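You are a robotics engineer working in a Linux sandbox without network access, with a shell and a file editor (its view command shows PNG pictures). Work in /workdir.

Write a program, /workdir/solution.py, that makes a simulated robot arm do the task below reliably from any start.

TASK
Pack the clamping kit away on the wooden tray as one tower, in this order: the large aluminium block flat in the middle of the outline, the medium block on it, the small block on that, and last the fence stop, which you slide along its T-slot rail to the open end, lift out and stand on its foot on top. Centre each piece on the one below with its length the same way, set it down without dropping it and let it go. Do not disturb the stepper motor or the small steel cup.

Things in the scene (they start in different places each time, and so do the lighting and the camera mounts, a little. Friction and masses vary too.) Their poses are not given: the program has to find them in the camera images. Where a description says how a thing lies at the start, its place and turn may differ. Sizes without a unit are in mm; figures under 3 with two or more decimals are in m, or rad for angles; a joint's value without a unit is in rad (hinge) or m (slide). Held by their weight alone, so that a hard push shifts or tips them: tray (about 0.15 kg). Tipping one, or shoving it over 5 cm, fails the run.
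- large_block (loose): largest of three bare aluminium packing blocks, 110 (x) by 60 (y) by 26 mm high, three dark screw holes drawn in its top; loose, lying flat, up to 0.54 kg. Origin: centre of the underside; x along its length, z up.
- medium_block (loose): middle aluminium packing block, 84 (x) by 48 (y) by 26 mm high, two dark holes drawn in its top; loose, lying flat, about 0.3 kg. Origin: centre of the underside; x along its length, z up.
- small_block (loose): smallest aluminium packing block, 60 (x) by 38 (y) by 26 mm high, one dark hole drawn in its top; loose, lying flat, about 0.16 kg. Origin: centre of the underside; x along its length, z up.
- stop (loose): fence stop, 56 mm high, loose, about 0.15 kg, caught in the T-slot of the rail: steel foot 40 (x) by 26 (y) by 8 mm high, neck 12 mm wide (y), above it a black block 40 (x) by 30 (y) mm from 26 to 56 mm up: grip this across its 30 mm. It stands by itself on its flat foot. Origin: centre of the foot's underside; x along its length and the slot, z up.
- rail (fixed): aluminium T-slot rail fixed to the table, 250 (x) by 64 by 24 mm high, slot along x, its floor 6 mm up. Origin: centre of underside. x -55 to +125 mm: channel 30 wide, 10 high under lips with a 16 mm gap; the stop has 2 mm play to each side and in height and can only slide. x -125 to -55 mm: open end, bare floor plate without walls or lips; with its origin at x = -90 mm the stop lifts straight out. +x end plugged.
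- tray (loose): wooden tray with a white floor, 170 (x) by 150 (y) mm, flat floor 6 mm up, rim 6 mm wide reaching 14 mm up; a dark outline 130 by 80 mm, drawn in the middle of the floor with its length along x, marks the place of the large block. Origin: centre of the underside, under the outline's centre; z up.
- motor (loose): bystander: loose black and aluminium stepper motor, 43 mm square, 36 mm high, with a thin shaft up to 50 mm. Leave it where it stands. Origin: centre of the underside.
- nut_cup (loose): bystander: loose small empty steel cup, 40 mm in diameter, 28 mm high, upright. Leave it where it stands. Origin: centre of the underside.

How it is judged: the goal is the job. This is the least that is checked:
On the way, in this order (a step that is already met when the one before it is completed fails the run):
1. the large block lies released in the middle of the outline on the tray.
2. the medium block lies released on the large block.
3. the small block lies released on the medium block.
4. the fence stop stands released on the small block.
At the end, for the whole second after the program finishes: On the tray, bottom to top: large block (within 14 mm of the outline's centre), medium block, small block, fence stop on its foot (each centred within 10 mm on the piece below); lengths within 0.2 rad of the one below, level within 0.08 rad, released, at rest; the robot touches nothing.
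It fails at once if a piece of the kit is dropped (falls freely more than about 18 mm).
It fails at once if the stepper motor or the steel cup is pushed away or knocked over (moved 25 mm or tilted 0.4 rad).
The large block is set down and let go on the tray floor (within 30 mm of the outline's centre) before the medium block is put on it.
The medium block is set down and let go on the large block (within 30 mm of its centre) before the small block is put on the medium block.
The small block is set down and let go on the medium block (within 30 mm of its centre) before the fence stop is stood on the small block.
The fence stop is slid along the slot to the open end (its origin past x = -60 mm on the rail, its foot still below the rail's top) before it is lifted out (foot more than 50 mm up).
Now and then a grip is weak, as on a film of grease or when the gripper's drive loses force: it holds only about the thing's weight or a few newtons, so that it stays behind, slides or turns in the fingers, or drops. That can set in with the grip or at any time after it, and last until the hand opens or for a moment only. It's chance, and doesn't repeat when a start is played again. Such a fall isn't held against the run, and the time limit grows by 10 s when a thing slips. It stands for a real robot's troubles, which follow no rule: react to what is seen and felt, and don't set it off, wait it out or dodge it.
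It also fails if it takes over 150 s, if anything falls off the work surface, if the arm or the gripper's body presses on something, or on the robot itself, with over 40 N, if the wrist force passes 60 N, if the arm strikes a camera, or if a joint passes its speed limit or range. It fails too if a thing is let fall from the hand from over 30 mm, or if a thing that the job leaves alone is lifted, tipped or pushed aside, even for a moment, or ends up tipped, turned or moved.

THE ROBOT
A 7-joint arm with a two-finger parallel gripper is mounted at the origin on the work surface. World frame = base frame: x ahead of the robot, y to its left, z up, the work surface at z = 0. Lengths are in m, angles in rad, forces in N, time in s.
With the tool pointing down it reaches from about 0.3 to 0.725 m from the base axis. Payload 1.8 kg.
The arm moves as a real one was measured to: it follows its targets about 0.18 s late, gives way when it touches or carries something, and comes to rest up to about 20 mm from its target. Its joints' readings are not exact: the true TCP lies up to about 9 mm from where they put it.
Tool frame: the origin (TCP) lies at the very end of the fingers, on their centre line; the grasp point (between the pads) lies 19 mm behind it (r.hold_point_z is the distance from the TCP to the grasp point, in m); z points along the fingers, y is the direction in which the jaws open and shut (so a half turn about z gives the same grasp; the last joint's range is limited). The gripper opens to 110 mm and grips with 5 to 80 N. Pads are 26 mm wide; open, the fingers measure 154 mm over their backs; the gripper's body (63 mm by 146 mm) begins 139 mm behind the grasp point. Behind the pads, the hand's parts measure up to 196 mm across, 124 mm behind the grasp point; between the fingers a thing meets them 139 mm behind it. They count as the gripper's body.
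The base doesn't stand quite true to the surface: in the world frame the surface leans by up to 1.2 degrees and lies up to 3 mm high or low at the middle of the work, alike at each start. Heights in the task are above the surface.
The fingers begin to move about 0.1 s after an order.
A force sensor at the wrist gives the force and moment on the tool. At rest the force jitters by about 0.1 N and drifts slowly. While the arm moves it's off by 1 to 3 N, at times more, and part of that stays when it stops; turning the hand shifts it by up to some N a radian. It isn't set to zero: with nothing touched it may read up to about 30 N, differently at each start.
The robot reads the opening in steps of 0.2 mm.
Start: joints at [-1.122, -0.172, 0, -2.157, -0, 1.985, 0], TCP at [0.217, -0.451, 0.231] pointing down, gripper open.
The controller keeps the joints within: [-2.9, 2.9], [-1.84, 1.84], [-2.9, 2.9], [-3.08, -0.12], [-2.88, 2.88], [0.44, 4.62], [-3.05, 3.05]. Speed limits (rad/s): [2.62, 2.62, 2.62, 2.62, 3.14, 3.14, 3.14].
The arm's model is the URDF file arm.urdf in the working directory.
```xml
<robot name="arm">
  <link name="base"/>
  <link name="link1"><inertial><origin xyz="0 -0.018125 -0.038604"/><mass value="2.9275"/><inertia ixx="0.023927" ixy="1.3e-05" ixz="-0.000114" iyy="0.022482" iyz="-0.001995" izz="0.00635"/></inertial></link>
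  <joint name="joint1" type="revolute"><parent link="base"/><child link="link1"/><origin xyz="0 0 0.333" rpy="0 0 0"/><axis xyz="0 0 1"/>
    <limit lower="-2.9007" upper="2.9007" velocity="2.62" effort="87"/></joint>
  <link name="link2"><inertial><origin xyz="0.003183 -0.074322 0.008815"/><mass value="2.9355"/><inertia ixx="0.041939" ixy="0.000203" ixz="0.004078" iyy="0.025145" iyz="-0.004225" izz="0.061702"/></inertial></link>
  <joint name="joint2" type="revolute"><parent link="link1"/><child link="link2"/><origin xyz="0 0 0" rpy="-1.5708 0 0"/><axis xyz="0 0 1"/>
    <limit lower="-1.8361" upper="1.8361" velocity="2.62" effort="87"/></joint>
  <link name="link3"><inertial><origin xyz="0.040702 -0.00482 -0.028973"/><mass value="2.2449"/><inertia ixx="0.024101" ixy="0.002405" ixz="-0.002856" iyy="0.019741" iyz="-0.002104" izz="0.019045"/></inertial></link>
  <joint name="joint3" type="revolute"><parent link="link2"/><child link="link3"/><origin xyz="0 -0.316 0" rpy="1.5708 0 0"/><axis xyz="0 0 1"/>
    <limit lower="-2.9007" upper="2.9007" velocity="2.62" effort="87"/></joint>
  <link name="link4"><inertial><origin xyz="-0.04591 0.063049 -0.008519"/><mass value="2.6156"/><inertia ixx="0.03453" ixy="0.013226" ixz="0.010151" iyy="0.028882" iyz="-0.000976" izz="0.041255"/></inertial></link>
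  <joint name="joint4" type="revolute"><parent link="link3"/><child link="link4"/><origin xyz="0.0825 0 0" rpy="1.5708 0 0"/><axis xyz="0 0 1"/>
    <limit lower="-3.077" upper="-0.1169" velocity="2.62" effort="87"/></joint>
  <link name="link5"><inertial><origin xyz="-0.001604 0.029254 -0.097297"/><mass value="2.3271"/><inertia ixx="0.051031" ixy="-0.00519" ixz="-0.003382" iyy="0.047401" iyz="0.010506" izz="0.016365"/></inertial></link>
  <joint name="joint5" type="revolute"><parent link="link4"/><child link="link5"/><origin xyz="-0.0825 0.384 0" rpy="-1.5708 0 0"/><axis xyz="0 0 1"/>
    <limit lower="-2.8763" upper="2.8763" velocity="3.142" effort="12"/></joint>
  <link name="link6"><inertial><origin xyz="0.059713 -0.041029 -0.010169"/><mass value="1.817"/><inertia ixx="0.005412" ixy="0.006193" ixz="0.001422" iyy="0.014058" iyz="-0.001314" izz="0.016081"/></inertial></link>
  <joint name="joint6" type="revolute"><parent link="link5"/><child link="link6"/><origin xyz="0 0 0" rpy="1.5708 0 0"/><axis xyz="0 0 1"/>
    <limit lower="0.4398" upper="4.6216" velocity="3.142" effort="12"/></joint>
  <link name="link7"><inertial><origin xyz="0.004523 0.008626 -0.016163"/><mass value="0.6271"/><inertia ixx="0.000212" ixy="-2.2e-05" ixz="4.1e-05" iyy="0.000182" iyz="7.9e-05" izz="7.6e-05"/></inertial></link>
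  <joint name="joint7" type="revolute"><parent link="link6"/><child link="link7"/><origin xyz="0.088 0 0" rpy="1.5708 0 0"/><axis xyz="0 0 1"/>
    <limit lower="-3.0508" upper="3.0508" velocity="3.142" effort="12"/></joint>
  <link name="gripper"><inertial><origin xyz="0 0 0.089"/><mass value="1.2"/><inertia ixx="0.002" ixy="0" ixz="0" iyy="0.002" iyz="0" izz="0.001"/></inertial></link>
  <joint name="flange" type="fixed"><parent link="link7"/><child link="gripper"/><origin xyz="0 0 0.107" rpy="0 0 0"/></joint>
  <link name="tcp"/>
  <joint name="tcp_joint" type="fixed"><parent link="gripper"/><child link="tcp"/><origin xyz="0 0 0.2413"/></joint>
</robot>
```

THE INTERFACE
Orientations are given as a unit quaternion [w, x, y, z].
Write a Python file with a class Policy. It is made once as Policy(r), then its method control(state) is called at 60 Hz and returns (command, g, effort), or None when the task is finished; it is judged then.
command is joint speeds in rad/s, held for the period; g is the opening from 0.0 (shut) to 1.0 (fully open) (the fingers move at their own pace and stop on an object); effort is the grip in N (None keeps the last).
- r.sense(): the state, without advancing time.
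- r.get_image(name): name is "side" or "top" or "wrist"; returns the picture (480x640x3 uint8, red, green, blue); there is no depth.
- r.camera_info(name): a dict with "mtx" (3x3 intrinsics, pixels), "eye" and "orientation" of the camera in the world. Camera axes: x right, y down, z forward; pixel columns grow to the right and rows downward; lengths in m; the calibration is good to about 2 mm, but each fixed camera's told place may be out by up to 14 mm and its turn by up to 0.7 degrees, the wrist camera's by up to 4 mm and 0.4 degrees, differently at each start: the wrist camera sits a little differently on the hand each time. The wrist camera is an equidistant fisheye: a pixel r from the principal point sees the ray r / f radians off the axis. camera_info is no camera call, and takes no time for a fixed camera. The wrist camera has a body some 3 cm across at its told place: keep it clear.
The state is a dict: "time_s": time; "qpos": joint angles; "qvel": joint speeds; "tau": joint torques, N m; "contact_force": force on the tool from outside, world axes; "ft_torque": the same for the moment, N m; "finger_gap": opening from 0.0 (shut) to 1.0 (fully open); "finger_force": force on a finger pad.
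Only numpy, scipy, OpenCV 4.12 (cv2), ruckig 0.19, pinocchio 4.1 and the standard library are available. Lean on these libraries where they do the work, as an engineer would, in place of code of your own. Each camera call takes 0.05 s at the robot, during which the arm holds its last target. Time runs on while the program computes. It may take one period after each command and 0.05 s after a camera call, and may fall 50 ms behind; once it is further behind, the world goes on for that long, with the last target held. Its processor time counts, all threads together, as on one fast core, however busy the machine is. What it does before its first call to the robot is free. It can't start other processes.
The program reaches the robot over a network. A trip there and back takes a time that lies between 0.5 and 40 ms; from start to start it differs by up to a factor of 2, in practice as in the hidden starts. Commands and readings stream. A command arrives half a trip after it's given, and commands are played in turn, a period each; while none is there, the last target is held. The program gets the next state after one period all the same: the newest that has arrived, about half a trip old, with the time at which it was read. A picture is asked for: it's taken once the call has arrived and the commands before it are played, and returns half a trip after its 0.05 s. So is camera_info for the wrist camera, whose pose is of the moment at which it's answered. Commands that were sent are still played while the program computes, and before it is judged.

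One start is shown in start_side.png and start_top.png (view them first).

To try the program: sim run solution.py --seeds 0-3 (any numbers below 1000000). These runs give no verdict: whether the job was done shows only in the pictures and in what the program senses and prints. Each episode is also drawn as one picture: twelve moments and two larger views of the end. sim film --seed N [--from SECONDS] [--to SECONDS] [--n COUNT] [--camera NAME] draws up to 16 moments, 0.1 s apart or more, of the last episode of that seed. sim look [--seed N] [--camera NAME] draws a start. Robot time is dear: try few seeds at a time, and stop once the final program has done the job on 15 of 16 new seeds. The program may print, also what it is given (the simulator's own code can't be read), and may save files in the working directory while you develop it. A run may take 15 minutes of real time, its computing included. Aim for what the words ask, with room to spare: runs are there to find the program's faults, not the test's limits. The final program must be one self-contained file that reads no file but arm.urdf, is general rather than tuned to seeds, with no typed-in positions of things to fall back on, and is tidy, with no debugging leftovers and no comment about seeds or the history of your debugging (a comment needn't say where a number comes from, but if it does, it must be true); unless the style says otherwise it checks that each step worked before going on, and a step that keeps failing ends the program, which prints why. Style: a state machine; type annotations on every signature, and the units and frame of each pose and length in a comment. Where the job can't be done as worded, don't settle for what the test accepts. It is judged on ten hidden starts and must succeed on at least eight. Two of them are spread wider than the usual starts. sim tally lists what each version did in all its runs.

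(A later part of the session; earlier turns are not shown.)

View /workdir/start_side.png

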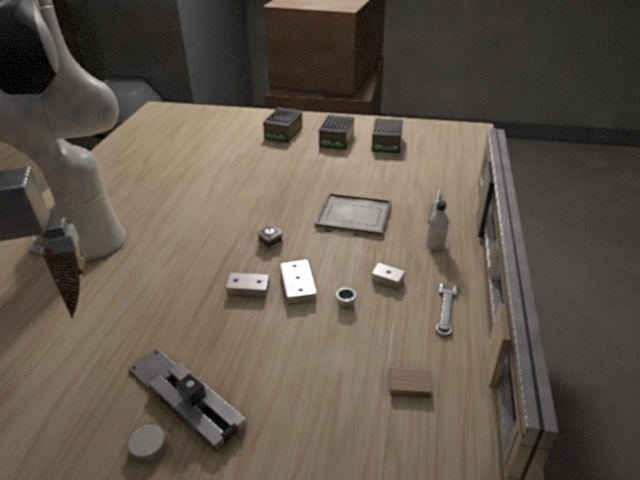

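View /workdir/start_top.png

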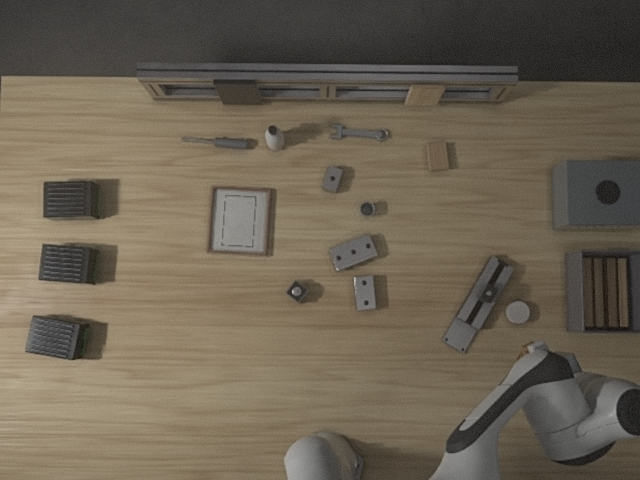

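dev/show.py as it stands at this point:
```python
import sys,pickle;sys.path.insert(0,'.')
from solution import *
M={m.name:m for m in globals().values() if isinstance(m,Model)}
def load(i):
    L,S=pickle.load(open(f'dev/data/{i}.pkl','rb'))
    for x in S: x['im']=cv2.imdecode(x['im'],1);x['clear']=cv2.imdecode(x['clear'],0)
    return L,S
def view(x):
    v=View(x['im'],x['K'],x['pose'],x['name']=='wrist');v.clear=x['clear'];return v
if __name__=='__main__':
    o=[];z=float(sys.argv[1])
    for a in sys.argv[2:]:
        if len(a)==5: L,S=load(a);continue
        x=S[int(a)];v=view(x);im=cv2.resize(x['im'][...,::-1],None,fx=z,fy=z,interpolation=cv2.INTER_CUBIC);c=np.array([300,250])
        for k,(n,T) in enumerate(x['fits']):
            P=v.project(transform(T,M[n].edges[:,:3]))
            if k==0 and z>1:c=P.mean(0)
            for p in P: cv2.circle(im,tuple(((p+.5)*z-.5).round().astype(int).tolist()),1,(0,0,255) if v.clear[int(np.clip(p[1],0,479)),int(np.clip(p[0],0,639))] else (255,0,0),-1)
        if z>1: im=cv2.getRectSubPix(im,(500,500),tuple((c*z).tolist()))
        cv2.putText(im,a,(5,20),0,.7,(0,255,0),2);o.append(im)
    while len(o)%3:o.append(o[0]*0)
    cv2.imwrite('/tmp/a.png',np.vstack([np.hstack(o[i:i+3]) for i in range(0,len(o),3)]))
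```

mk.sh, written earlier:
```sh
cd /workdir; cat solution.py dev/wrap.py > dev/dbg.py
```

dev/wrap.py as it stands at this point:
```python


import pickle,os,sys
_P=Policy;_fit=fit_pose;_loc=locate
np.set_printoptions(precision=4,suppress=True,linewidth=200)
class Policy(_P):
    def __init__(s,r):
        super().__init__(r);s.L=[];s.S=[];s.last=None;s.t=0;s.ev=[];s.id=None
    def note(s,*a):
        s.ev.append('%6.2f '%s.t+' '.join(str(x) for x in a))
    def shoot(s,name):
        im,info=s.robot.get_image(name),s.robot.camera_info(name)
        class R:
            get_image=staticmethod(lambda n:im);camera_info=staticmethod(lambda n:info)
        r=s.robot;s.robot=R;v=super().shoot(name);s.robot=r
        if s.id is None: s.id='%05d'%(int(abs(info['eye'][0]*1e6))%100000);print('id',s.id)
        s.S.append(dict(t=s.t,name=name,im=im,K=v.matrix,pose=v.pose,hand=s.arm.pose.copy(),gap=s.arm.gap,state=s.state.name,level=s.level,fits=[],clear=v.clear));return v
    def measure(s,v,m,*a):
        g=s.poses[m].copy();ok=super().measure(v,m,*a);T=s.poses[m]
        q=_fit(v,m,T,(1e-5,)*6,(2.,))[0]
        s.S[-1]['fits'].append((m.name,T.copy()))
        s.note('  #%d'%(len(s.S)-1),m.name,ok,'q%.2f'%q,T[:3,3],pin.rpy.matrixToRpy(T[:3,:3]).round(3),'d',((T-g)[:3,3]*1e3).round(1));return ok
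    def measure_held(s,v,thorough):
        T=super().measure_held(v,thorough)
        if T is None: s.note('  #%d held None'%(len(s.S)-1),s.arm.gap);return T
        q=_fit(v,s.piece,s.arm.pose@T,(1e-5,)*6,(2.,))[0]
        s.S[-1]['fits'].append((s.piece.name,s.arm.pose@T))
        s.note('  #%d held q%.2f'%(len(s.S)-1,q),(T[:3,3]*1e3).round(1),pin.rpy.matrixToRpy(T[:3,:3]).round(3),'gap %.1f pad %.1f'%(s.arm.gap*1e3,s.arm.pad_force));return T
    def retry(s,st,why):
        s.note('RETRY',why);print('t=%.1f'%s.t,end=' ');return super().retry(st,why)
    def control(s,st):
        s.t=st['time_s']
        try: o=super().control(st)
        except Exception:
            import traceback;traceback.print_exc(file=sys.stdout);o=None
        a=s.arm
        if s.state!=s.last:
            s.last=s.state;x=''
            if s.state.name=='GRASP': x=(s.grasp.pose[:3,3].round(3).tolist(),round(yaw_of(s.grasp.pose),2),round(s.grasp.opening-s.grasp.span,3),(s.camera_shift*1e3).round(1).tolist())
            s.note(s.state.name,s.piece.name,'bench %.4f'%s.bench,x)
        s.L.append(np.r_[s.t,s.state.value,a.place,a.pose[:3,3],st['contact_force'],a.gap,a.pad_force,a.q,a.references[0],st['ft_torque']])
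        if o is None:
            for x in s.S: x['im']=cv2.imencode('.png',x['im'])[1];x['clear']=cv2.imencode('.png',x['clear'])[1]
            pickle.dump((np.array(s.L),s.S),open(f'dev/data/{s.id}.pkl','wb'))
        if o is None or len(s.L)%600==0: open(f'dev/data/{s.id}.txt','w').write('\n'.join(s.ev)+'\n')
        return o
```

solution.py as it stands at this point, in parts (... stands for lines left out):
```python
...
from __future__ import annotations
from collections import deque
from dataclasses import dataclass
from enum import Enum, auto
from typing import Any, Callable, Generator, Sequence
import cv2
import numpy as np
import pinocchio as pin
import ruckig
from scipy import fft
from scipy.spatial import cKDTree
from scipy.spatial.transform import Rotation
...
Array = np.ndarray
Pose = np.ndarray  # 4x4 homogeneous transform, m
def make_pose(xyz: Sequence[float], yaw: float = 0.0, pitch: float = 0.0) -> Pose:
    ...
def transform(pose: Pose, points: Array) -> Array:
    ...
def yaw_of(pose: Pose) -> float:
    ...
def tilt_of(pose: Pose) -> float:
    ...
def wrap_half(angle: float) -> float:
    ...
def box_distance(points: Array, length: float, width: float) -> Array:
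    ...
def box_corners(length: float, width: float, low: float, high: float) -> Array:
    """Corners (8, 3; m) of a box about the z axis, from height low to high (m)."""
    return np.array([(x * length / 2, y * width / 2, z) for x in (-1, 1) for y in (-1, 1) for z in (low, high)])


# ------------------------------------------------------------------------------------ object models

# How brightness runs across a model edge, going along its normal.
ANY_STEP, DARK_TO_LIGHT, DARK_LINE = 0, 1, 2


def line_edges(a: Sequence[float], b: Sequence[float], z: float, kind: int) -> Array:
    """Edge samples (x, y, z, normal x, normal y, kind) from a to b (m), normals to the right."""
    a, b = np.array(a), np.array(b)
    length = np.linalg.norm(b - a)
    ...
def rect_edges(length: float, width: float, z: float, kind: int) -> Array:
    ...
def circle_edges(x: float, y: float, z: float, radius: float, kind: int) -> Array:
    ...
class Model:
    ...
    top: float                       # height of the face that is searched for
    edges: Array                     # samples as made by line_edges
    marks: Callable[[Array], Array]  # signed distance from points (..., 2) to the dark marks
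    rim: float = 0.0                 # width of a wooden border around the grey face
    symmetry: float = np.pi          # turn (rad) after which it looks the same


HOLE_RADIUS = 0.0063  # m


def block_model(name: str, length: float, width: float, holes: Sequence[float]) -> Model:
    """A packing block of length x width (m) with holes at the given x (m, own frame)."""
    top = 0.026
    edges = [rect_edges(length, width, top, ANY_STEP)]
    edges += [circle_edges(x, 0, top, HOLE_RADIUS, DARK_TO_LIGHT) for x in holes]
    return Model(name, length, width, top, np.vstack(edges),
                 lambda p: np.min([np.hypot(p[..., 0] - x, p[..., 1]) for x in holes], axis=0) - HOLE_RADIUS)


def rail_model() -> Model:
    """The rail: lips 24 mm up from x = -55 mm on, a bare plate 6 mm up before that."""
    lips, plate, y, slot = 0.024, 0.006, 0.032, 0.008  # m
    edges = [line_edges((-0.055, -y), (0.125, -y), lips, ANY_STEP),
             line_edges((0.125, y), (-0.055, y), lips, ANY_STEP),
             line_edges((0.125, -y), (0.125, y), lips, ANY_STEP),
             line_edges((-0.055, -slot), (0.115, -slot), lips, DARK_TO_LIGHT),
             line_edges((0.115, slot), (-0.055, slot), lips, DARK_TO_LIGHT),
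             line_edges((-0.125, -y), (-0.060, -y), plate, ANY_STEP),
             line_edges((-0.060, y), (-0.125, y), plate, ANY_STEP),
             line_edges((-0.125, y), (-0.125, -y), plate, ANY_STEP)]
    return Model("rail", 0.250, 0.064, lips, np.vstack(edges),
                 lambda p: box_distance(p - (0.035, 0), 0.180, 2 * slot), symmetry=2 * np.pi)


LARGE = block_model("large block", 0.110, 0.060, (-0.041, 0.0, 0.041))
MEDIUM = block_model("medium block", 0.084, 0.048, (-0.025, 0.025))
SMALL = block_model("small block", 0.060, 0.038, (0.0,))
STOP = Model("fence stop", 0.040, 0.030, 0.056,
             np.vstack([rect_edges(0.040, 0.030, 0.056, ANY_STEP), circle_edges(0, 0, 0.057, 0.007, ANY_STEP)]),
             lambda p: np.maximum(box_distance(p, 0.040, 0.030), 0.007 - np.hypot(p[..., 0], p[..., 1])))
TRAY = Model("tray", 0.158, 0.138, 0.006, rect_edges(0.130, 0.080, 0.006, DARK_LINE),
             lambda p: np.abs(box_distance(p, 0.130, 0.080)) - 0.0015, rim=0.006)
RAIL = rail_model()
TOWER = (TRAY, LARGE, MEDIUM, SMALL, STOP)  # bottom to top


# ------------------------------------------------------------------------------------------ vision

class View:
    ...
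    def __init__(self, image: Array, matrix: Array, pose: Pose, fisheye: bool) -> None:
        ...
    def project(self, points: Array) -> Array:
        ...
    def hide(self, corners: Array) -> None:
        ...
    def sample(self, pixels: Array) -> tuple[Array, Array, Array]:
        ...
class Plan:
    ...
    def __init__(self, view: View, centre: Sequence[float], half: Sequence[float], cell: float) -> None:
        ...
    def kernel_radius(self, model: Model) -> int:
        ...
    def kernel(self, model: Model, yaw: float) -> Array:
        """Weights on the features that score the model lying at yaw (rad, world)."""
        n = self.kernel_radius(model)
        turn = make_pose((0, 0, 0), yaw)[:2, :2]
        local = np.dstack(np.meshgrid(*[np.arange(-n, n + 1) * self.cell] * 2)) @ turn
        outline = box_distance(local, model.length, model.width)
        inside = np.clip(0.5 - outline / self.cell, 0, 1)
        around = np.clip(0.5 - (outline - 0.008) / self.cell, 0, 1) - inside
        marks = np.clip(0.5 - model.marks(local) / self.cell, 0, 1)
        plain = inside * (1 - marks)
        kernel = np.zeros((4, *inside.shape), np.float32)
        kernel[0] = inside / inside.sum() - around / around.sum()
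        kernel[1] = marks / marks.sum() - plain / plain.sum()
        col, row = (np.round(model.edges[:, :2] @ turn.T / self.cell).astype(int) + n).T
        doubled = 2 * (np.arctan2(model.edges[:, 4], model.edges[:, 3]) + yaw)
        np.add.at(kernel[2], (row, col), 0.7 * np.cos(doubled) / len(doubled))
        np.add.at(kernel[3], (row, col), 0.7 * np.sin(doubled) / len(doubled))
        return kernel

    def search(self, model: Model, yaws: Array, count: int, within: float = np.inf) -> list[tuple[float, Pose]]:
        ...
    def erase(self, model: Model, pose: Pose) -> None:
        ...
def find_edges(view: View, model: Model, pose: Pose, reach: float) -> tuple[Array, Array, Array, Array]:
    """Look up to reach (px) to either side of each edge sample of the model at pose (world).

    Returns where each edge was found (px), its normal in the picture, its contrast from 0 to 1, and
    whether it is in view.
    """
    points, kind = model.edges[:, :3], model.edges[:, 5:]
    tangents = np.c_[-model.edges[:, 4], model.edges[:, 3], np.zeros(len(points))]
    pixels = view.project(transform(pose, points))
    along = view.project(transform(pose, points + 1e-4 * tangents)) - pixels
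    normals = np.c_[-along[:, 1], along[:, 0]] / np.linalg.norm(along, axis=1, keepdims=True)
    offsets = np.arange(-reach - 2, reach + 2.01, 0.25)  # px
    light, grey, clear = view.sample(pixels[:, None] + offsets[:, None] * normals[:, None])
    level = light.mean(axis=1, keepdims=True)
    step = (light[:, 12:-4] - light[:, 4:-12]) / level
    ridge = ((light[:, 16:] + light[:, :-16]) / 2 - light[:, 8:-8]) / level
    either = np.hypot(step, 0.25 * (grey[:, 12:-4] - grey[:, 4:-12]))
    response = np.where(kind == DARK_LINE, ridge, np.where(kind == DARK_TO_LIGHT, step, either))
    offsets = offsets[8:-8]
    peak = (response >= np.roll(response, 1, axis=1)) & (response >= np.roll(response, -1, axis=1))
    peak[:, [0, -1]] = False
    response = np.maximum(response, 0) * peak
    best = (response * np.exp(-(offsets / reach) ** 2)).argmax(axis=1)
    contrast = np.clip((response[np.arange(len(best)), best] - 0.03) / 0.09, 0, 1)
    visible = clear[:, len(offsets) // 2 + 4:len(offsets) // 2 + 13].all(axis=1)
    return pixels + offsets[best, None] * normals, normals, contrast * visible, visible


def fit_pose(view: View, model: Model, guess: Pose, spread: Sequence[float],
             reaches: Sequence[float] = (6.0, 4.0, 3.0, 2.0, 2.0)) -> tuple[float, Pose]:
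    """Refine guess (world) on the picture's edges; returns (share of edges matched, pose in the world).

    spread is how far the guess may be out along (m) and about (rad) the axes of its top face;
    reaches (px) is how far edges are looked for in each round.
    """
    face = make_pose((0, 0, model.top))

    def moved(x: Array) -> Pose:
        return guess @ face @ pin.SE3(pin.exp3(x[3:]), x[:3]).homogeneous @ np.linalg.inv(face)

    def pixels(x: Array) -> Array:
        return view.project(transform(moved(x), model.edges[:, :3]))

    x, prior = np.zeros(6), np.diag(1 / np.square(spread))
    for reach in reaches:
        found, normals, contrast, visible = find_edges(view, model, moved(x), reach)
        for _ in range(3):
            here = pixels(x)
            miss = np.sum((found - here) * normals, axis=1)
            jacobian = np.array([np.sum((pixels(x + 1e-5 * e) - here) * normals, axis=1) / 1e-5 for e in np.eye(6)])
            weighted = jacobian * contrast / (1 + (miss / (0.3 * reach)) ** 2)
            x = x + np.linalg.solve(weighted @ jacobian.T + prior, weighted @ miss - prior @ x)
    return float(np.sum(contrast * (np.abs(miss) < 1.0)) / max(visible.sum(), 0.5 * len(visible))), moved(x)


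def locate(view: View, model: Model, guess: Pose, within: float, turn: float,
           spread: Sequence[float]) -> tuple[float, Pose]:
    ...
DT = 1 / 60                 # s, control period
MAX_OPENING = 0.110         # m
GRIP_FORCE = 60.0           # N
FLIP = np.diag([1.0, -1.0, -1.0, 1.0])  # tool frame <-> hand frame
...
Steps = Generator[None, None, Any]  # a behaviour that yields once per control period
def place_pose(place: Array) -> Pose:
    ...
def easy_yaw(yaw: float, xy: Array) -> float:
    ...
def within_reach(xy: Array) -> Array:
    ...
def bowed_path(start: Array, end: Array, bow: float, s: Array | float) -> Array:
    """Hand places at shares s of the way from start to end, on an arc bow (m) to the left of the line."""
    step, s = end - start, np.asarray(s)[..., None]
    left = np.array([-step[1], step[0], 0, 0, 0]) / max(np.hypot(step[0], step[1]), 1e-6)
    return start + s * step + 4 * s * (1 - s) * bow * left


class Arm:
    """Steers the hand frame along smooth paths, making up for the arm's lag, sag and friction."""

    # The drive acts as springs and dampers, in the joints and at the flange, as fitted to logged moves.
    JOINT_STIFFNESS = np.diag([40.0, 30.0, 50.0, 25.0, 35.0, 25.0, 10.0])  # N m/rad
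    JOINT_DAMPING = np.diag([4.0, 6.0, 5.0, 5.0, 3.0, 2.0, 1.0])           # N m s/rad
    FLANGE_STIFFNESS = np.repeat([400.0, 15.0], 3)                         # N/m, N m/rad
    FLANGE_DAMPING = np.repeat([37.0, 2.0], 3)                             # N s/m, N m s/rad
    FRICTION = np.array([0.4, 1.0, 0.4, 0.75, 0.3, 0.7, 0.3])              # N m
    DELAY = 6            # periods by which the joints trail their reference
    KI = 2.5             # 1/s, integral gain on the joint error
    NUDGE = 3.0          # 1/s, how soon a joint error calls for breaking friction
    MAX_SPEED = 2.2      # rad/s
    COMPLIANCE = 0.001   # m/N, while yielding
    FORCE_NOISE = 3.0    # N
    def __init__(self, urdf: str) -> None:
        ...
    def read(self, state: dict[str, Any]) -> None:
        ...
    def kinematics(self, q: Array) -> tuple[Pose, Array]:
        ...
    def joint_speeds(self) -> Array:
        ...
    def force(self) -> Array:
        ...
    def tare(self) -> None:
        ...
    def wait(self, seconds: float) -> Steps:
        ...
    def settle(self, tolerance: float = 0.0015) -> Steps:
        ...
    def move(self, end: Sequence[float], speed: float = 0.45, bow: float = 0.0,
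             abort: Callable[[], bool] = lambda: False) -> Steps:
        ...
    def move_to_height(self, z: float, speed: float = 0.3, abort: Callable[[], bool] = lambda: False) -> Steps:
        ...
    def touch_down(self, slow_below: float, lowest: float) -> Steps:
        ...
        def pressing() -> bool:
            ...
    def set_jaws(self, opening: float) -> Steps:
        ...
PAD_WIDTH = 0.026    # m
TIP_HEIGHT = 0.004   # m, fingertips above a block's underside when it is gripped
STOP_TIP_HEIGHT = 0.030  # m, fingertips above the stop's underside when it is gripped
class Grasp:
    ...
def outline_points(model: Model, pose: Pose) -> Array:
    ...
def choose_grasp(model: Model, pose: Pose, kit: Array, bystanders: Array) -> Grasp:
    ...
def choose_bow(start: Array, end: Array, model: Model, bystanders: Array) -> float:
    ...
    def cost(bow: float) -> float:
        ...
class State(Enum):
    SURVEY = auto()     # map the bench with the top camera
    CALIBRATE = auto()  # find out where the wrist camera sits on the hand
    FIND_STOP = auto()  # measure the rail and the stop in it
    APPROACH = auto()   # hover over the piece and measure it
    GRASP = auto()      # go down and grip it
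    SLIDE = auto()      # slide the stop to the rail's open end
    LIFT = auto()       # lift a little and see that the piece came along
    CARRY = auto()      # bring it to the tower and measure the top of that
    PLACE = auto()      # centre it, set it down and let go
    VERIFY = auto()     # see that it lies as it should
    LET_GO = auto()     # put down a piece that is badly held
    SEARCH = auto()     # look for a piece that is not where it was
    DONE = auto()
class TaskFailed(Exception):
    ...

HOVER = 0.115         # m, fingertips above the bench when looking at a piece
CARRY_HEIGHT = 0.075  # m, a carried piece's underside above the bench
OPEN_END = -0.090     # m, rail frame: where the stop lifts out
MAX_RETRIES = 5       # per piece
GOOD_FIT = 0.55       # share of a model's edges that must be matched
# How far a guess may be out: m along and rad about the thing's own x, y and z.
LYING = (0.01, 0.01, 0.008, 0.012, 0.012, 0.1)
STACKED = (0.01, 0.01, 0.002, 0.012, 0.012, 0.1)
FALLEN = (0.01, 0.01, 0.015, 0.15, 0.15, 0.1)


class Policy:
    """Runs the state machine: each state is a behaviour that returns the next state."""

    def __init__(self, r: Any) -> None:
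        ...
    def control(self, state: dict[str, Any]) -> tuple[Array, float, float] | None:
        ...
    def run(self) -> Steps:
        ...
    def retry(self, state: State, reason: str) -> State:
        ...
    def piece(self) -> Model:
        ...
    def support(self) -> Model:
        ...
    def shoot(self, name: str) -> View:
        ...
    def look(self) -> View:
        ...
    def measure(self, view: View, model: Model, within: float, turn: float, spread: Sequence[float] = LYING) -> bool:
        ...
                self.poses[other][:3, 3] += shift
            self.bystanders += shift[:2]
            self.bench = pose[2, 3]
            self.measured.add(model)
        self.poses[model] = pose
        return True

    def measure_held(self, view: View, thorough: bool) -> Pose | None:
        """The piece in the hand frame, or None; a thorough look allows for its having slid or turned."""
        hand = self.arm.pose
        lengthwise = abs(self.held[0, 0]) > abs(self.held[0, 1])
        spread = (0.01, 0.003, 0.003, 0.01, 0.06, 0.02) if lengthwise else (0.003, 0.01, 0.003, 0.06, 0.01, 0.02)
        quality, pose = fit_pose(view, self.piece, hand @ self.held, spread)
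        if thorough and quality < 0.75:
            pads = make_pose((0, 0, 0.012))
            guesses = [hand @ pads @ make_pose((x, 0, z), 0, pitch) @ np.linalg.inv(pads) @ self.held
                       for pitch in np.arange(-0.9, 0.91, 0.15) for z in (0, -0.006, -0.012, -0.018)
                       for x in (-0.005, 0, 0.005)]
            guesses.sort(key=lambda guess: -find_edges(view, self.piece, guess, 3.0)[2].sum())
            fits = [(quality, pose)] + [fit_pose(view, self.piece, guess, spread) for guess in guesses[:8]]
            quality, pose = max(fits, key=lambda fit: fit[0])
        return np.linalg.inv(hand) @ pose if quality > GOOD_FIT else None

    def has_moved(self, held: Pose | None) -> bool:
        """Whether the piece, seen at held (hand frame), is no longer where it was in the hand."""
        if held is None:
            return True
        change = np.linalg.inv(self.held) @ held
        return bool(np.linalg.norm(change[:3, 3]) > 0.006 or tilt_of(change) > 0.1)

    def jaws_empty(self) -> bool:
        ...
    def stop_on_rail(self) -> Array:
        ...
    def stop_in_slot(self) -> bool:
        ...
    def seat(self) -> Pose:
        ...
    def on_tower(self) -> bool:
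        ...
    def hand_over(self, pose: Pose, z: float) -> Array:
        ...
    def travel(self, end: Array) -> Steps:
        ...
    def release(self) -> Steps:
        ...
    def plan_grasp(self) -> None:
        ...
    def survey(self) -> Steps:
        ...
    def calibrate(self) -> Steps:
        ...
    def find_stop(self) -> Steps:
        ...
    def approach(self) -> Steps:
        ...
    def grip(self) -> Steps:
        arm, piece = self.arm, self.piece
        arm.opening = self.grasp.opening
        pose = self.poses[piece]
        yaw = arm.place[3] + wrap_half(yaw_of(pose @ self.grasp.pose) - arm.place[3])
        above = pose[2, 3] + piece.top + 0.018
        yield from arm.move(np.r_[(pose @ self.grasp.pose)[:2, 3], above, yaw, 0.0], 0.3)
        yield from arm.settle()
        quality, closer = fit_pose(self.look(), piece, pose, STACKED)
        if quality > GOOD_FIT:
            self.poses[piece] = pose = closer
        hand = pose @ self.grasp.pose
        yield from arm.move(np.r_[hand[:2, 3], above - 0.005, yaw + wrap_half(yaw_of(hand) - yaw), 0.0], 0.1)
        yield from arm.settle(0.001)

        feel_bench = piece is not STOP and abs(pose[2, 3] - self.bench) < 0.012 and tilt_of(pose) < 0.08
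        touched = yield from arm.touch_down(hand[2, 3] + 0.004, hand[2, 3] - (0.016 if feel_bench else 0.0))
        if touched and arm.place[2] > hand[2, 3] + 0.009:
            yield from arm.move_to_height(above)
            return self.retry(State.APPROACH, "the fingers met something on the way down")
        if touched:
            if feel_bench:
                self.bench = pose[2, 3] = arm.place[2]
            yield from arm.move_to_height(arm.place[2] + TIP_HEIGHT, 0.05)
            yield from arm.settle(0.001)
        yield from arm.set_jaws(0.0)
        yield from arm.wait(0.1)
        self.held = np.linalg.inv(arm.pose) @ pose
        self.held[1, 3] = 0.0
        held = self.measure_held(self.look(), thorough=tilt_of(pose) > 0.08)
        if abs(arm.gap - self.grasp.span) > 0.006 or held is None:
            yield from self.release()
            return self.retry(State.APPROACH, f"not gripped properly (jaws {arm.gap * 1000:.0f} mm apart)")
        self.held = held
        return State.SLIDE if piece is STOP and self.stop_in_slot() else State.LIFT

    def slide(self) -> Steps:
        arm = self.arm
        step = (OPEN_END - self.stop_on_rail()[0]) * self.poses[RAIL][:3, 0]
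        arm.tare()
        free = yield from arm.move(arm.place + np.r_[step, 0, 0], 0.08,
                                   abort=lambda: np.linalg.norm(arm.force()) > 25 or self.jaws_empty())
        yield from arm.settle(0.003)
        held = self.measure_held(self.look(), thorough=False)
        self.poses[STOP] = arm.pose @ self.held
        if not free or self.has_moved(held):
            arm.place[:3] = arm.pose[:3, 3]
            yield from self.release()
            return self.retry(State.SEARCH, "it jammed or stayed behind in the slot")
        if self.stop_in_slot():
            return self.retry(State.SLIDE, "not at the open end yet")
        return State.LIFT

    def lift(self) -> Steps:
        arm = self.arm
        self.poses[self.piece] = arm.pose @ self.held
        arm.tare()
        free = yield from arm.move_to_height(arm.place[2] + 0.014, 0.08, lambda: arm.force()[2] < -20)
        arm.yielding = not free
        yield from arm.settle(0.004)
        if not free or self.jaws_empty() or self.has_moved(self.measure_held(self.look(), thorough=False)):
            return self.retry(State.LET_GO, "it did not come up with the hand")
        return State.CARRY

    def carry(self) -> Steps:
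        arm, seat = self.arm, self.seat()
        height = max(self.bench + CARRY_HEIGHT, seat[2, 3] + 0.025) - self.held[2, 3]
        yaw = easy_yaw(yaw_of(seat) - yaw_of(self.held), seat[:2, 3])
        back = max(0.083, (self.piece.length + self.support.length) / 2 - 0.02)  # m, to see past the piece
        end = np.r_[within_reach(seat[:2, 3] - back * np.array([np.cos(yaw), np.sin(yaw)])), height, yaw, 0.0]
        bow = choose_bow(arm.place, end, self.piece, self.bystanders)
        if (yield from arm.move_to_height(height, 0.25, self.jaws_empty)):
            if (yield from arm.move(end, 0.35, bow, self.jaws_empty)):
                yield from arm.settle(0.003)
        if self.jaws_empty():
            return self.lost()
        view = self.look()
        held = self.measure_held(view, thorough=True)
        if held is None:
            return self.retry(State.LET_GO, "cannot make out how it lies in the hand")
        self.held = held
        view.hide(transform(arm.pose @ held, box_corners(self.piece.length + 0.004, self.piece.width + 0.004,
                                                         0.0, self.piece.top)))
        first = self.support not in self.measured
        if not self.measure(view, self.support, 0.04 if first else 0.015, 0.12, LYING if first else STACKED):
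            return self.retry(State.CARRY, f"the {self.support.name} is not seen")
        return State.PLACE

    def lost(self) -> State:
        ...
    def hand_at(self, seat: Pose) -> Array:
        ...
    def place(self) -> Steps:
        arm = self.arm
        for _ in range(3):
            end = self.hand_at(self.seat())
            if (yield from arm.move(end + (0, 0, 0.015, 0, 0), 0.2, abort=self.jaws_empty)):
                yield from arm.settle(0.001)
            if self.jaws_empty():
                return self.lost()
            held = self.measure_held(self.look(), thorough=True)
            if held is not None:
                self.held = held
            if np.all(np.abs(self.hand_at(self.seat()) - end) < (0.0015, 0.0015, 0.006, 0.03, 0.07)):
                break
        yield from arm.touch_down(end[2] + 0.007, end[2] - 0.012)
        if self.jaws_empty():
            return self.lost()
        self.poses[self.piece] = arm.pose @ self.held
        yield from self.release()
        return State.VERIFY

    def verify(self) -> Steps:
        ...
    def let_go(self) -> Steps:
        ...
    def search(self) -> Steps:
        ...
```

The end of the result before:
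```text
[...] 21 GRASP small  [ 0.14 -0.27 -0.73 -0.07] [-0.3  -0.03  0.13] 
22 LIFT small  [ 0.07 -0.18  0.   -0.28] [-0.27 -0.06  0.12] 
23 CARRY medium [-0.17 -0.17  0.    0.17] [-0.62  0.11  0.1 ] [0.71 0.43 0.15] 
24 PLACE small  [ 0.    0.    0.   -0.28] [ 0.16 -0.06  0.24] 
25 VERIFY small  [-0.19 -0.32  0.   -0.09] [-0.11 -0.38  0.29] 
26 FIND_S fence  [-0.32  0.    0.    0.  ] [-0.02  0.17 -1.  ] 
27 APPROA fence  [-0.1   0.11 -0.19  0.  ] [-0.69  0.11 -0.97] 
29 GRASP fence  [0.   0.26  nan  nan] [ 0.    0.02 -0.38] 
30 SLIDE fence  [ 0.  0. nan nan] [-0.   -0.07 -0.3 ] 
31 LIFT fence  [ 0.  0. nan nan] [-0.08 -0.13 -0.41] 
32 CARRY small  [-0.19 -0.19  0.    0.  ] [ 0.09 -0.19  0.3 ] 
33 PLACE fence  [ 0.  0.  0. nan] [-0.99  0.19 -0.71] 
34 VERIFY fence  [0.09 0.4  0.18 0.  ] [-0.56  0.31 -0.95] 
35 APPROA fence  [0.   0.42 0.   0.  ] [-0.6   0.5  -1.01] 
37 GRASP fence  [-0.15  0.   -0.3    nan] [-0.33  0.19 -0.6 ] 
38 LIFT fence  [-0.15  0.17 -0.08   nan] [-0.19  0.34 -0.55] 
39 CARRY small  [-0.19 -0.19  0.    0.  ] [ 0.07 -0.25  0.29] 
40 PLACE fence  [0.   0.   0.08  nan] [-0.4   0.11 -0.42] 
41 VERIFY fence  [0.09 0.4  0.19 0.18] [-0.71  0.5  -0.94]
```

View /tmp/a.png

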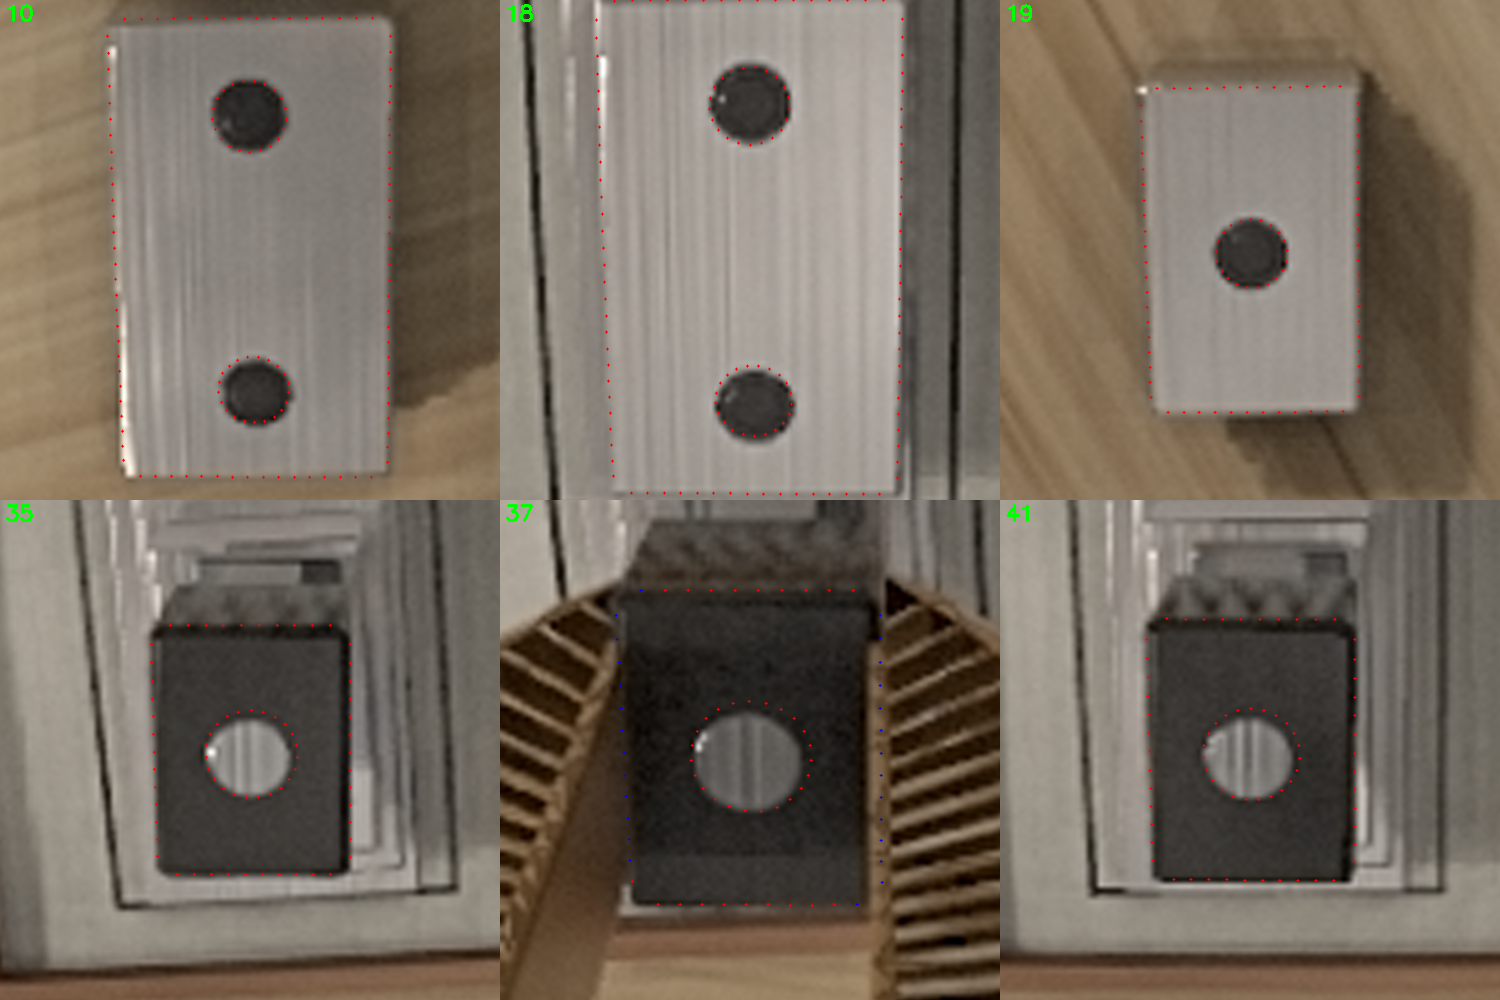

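```bash
cd /workdir; cat > dev/ed.py <<'E'
class Ed:
    def __init__(s,f='/workdir/solution.py'): s.f=f;s.s=open(f).read()
    def r(s,a,b):
        assert s.s.count(a)==1,(s.s.count(a),a);s.s=s.s.replace(a,b)
    def span(s,a,b,new):
        i=s.s.index(a);j=s.s.index(b,i) if b else len(s.s);s.s=s.s[:i]+new+s.s[j:]
    def w(s): open(s.f,'w').write(s.s)
E
python3 - <<'E'
import sys;sys.path.insert(0,'dev')
from ed import Ed
e=Ed()
e.r("KI = 2.5 ","KI = 3.0 ");e.r("NUDGE = 3.0 ","NUDGE = 16.0")
e.r("""# How brightness runs across a model edge, going along its normal.
ANY_STEP, DARK_TO_LIGHT, DARK_LINE = 0, 1, 2""","""# How brightness runs across a model edge, going along its normal. A WALL_FOOT is any step at the lower
# edge of a side face, and is seen only from that side.
ANY_STEP, DARK_TO_LIGHT, DARK_LINE, WALL_FOOT = range(4)""")
e.r("HOLE_RADIUS = 0.0063  # m","HOLE_RADIUS = 0.0064  # m\nSCREW_RADIUS = 0.006  # m, the bright head in the stop's top")
e.r("edges = [rect_edges(length, width, top, ANY_STEP)]","edges = [rect_edges(length, width, top, ANY_STEP), rect_edges(length, width, 0.0, WALL_FOOT)]")
e.r("(-0.041, 0.0, 0.041)","(-0.0408, 0.0, 0.0408)");e.r("(-0.025, 0.025)","(-0.0258, 0.0258)")
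e.span('STOP = Model(','TRAY = Model','''STOP = Model("fence stop", 0.040, 0.030, 0.056,
             np.vstack([rect_edges(0.040, 0.030, 0.056, ANY_STEP), circle_edges(0, 0, 0.056, SCREW_RADIUS, ANY_STEP),
                        rect_edges(0.040, 0.030, 0.026, WALL_FOOT), rect_edges(0.040, 0.026, 0.0, WALL_FOOT)]),
             lambda p: np.maximum(box_distance(p, 0.040, 0.030), SCREW_RADIUS - np.hypot(p[..., 0], p[..., 1])))
''')
e.r("""        col, row = (np.round(model.edges[:, :2] @""","""        edges = model.edges[model.edges[:, 5] != WALL_FOOT]
        col, row = (np.round(edges[:, :2] @""")
e.r("np.arctan2(model.edges[:, 4], model.edges[:, 3])","np.arctan2(edges[:, 4], edges[:, 3])")
e.r("""    return pixels + offsets[best""","""    sight = transform(np.linalg.inv(pose), view.pose[:3, 3]) - points
    facing = np.sum(sight[:, :2] * model.edges[:, 3:5], axis=1) > 0.15 * np.linalg.norm(sight, axis=1)
    visible &= facing | (kind[:, 0] != WALL_FOOT)
    return pixels + offsets[best""")
e.r("""    return float(np.sum(contrast * (np.abs(miss) < 1.0)) / max(visible.sum(), 0.5 * len(visible))), moved(x)""","""    expected = max(visible.sum(), 0.5 * np.sum(model.edges[:, 5] != WALL_FOOT))
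    return float(np.sum(contrast * (np.abs(miss) < 1.0)) / expected), moved(x)""")
e.span('    def measure_held','    def has_moved','''    def measure_held(self, view: View) -> Pose | None:
        """The piece in the hand frame, allowing for its having slid or turned; None if it is not made out."""
        hand = self.arm.pose
        lengthwise = abs(self.held[0, 0]) > abs(self.held[0, 1])

        def fit(held: Pose, along: float, up: float, pitch: float) -> tuple[float, Pose]:
            spread = (along, 0.002, up, 0.002, pitch, 0.005) if lengthwise else (0.002, along, up, pitch, 0.002, 0.005)
            return fit_pose(view, self.piece, hand @ held, spread)

        quality, pose = fit(self.held, 0.002, 0.0002, 0.002)
        if quality < 0.75:
            pads = make_pose((0, 0, 0.012))
            guesses = [pads @ make_pose((x, 0, z), 0, pitch) @ np.linalg.inv(pads) @ self.held
                       for pitch in np.arange(-0.9, 0.91, 0.1) for z in (0, -0.006, -0.012, -0.018)
                       for x in (-0.005, 0, 0.005)]
            guesses.sort(key=lambda guess: -find_edges(view, self.piece, hand @ guess, 3.0)[2].sum())
            shifted = max((fit(guess, 0.01, 0.005, 0.05) for guess in guesses[:6]), key=lambda match: match[0])
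            if shifted[0] > quality + 0.12:
                quality, pose = shifted
        return np.linalg.inv(hand) @ pose if quality > GOOD_FIT else None

''')
e.s=e.s.replace(", thorough=tilt_of(pose) > 0.08","").replace(", thorough=False","").replace(", thorough=True","")
e.r("""            if feel_bench:
                self.bench""","""            if feel_bench:
                if not self.camera_shift[2]:
                    self.camera_shift[2] = np.clip(arm.place[2] - pose[2, 3], -0.007, 0.007)
                self.bench""")
e.r("STACKED = (0.01, 0.01, 0.002, 0.012, 0.012, 0.1)","STACKED = (0.01, 0.01, 0.0005, 0.004, 0.004, 0.1)")
e.r("LYING = (0.01, 0.01, 0.008, 0.012, 0.012, 0.1)","LYING = (0.01, 0.01, 0.008, 0.005, 0.005, 0.1)")
e.w()
e=Ed('/workdir/dev/wrap.py')
e.r("def measure_held(s,v,thorough)","def measure_held(s,v)");e.r("measure_held(v,thorough)","measure_held(v)");e.w()
E
python3 - <<'E'
import sys,time;sys.path.insert(0,'dev');sys.path.insert(0,'.')
from show import *
np.set_printoptions(precision=3,suppress=True,linewidth=200)
L,S=load('48685')
p=Policy(None)
for i,x in enumerate(S):
    if x['gap']<.06 and x['fits']:
        p.level=x['level'];p.arm.pose=x['hand'];x['clear'][:400]=np.maximum(x['clear'][:400],x['state']=='CARRY')
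        if x['state']=='GRASP': p.held=np.linalg.inv(x['hand'])@x['fits'][0][1]
        t=time.time();v=view(x);T=p.measure_held(v);p.held=T
        print(i,p.piece.name,T[:3,3]*1e3,pin.rpy.matrixToRpy(T[:3,:3]),'%.2f %.2f'%(fit_pose(v,p.piece,x['hand']@T,(1e-5,)*6,(2.,))[0],time.time()-t))
for r in L[(L[:,0]>97.8)&(L[:,0]<107)][::15]: print('%.2f'%r[0],r[1],r[4],r[10:15])
E
rm dev/data/*.txt; sh dev/mk.sh; sim run dev/dbg.py --seeds 1,11,7
```

```text
5 large block [ 1.054 -0.771 -7.307] [-0.009 -0.018  0.003] 0.87 0.35
6 large block [ 1.05  -0.647 -7.324] [-0.009 -0.017  0.003] 0.83 0.20
7 large block [ 1.455 -0.255 -7.332] [-0.009 -0.018  0.004] 0.77 0.12
8 large block [ 0.833 -0.728 -7.201] [-0.009 -0.016  0.005] 0.87 0.04
12 medium block [ 0.412 -0.732 -4.965] [-0.01   0.029 -3.138] 0.73 0.43
13 medium block [ 0.389 -0.67  -5.02 ] [-0.01   0.029 -3.138] 0.81 0.04
14 medium block [-0.485 -0.468 -6.892] [-0.009  0.044 -3.133] 0.78 0.42
15 medium block [-0.336 -0.581 -6.771] [-0.009  0.043 -3.134] 0.88 0.03
16 medium block [-0.523 -0.234 -6.678] [-0.009  0.042 -3.136] 0.90 0.03
17 medium block [-0.342 -0.414 -6.583] [-0.009  0.042 -3.136] 0.91 0.04
21 small block [ 2.185 -0.753 -3.839] [-0.002 -0.013  0.017] 0.89 0.03
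22 small block [ 2.388 -0.93  -3.829] [-0.002 -0.013  0.018] 0.83 0.03
23 small block [ 4.128 -0.907 -3.07 ] [-0.001 -0.083  0.019] 0.83 0.31
24 small block [ 4.541 -0.356 -3.033] [-0.001 -0.083  0.018] 0.77 0.03
29 fence stop [ -1.278  -0.975 -31.396] [-0.001 -0.009  0.   ] 0.82 0.03
30 fence stop [ -0.843  -0.995 -31.395] [-0.001 -0.01   0.001] 0.87 0.03
31 fence stop [ -1.139  -0.891 -31.399] [-0.001 -0.01   0.001] 0.79 0.03
32 fence stop [ -1.133   0.156 -36.61 ] [-0.001 -0.056  0.001] 0.82 0.33
33 fence stop [ -1.58   -0.743 -36.642] [-0.001 -0.056  0.001] 0.93 0.03
37 fence stop [ -1.966  -0.072 -32.636] [0.004 0.012 0.005] 0.87 0.03
38 fence stop [ -2.094  -0.091 -32.616] [0.004 0.013 0.005] 0.78 0.03
39 fence stop [ -0.283  -0.024 -36.418] [ 0.003 -0.066  0.004] 0.91 0.29
40 fence stop [ -0.536   0.078 -36.401] [ 0.003 -0.066  0.004] 0.78 0.03
97.81 5.0 0.11748769462492151 [  4.867  12.677 -21.893   0.054   0.   ]
98.06 5.0 0.11748769462492151 [  5.309  12.795 -22.046   0.052   0.   ]
98.31 5.0 0.11748769462492151 [  4.619  12.515 -21.001   0.028  59.899]
98.61 7.0 0.1250873827774736 [  5.189  12.282 -22.538   0.028  59.898]
98.86 7.0 0.13148769462492152 [  5.205  12.028 -23.322   0.028  59.897]
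99.11 7.0 0.13148769462492152 [  5.218  12.376 -22.63    0.028  59.897]
99.36 7.0 0.13148769462492152 [  5.023  12.031 -23.712   0.029  19.568]
99.66 8.0 0.13476015792132393 [  4.975  12.215 -23.845   0.029  19.552]
99.91 8.0 0.1403638587354445 [  4.987  12.298 -23.715   0.029  19.552]
100.16 8.0 0.1403638587354445 [  6.101  12.225 -23.538   0.029  19.552]
100.41 8.0 0.1403638587354445 [  6.368  13.79  -25.333   0.029  19.552]
100.66 8.0 0.1403638587354445 [  1.772  10.956 -23.513   0.029  19.552]
100.91 8.0 0.1403638587354445 [  5.319  14.144 -23.416   0.029  19.552]
101.16 8.0 0.1403638587354445 [  5.611  12.885 -25.432   0.029  19.552]
101.41 8.0 0.1403638587354445 [  4.532  12.37  -23.167   0.029  19.552]
101.66 8.0 0.1403638587354445 [  5.886  12.535 -23.66    0.029  19.552]
102.09 9.0 0.14019344862181837 [  5.01   12.41  -24.048   0.029  19.552]
102.34 9.0 0.13909019208749593 [  2.829  11.645 -24.429   0.029  19.552]
102.59 9.0 0.13815433987390013 [  6.265   9.98  -25.289   0.029  19.552]
102.84 9.0 0.138086186779866 [  4.867  13.282 -23.777   0.029  19.552]
103.09 9.0 0.138086186779866 [  4.917  12.629 -24.455   0.029  19.552]
103.34 9.0 0.138086186779866 [  4.999  13.513 -23.782   0.029  19.552]
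103.59 9.0 0.138086186779866 [  4.554  11.967 -24.805   0.029  19.552]
103.84 9.0 0.138086186779866 [  5.191  12.441 -23.751   0.029  19.552]
104.14 9.0 0.1327751364369022 [  5.074  12.539 -23.485   0.029  19.552]
104.39 9.0 0.12961744335870193 [  5.187  12.75  -24.37    0.029  19.552]
104.64 9.0 0.12468443117726669 [  4.732  12.103 -23.874   0.029  19.552]
104.89 9.0 0.11968443117726668 [  5.116  12.782 -22.293   0.029  19.554]
105.14 9.0 0.11468443117726666 [  5.027  12.586 -21.434   0.029  19.552]
105.39 9.0 0.11108649708110616 [  4.995  12.347 -19.584   0.029  19.552]
105.64 9.0 0.11160689543466823 [  5.115  12.252 -20.701   0.029  19.552]
105.89 9.0 0.11160689543466823 [  5.071  12.226 -22.479   0.054   0.   ]
106.14 9.0 0.11668695631913768 [  4.932  12.522 -22.178   0.054   0.   ]
106.39 9.0 0.14894458408690867 [  4.935  12.376 -24.421   0.054   0.   ]
106.64 9.0 0.16110180548447256 [  4.505  12.804 -20.571   0.054   0.   ]
106.89 10.0 0.16316514696408127 [  4.576  13.245 -22.127   0.086   0.   ]
seed 1: ran (67.94 s, 2.35 s of it while the program computed)
  peaks (forces smoothed over 0.04 s; joint_speed as a share of its limit): {'wrist_N': 8.45, 'joint_speed': 0.54}
  printed:
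    id 20269
    large block is on the tray, 5.6 mm and 0.001 rad off
    medium block is on the large block, 5.2 mm and 0.002 rad off
    small block is on the medium block, 5.0 mm and 0.007 rad off
    fence stop is on the small block, 3.8 mm and 0.017 rad off
    The tower stands.
seed 11: ran (72.87 s, 3.29 s of it while the program computed)
  peaks (forces smoothed over 0.04 s; joint_speed as a share of its limit): {'wrist_N': 8.22, 'joint_speed': 0.61}
  printed:
    id 27801
    large block is on the tray, 3.2 mm and 0.003 rad off
    medium block is on the large block, 5.3 mm and 0.015 rad off
    small block is on the medium block, 2.0 mm and 0.013 rad off
    fence stop is on the small block, 2.8 mm and 0.025 rad off
    The tower stands.
seed 7: ran (90.62 s, 3.93 s of it while the program computed)
  peaks (forces smoothed over 0.04 s; joint_speed as a share of its limit): {'wrist_N': 6.85, 'joint_speed': 0.48}
  printed:
    id 17480
    t=10.2 large block: it did not come up with the hand; going on with LET_GO
    large block is on the tray, 3.9 mm and 0.005 rad off
    medium block is on the large block, 4.8 mm and 0.011 rad off
    t=60.8 small block: it lies 9.2 mm and 0.01 rad off; going on with APPROACH
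    small block is on the medium block, 1.3 mm and 0.007 rad off
    fence stop is on the small block, 2.8 mm and 0.005 rad off
    The tower stands.
seed 1 drawn, picture: /workdir/pics/film_5_1.png
seed 7 drawn, picture: /workdir/pics/film_5_7.png
seed 11 drawn, picture: /workdir/pics/film_5_11.png
3 run
```

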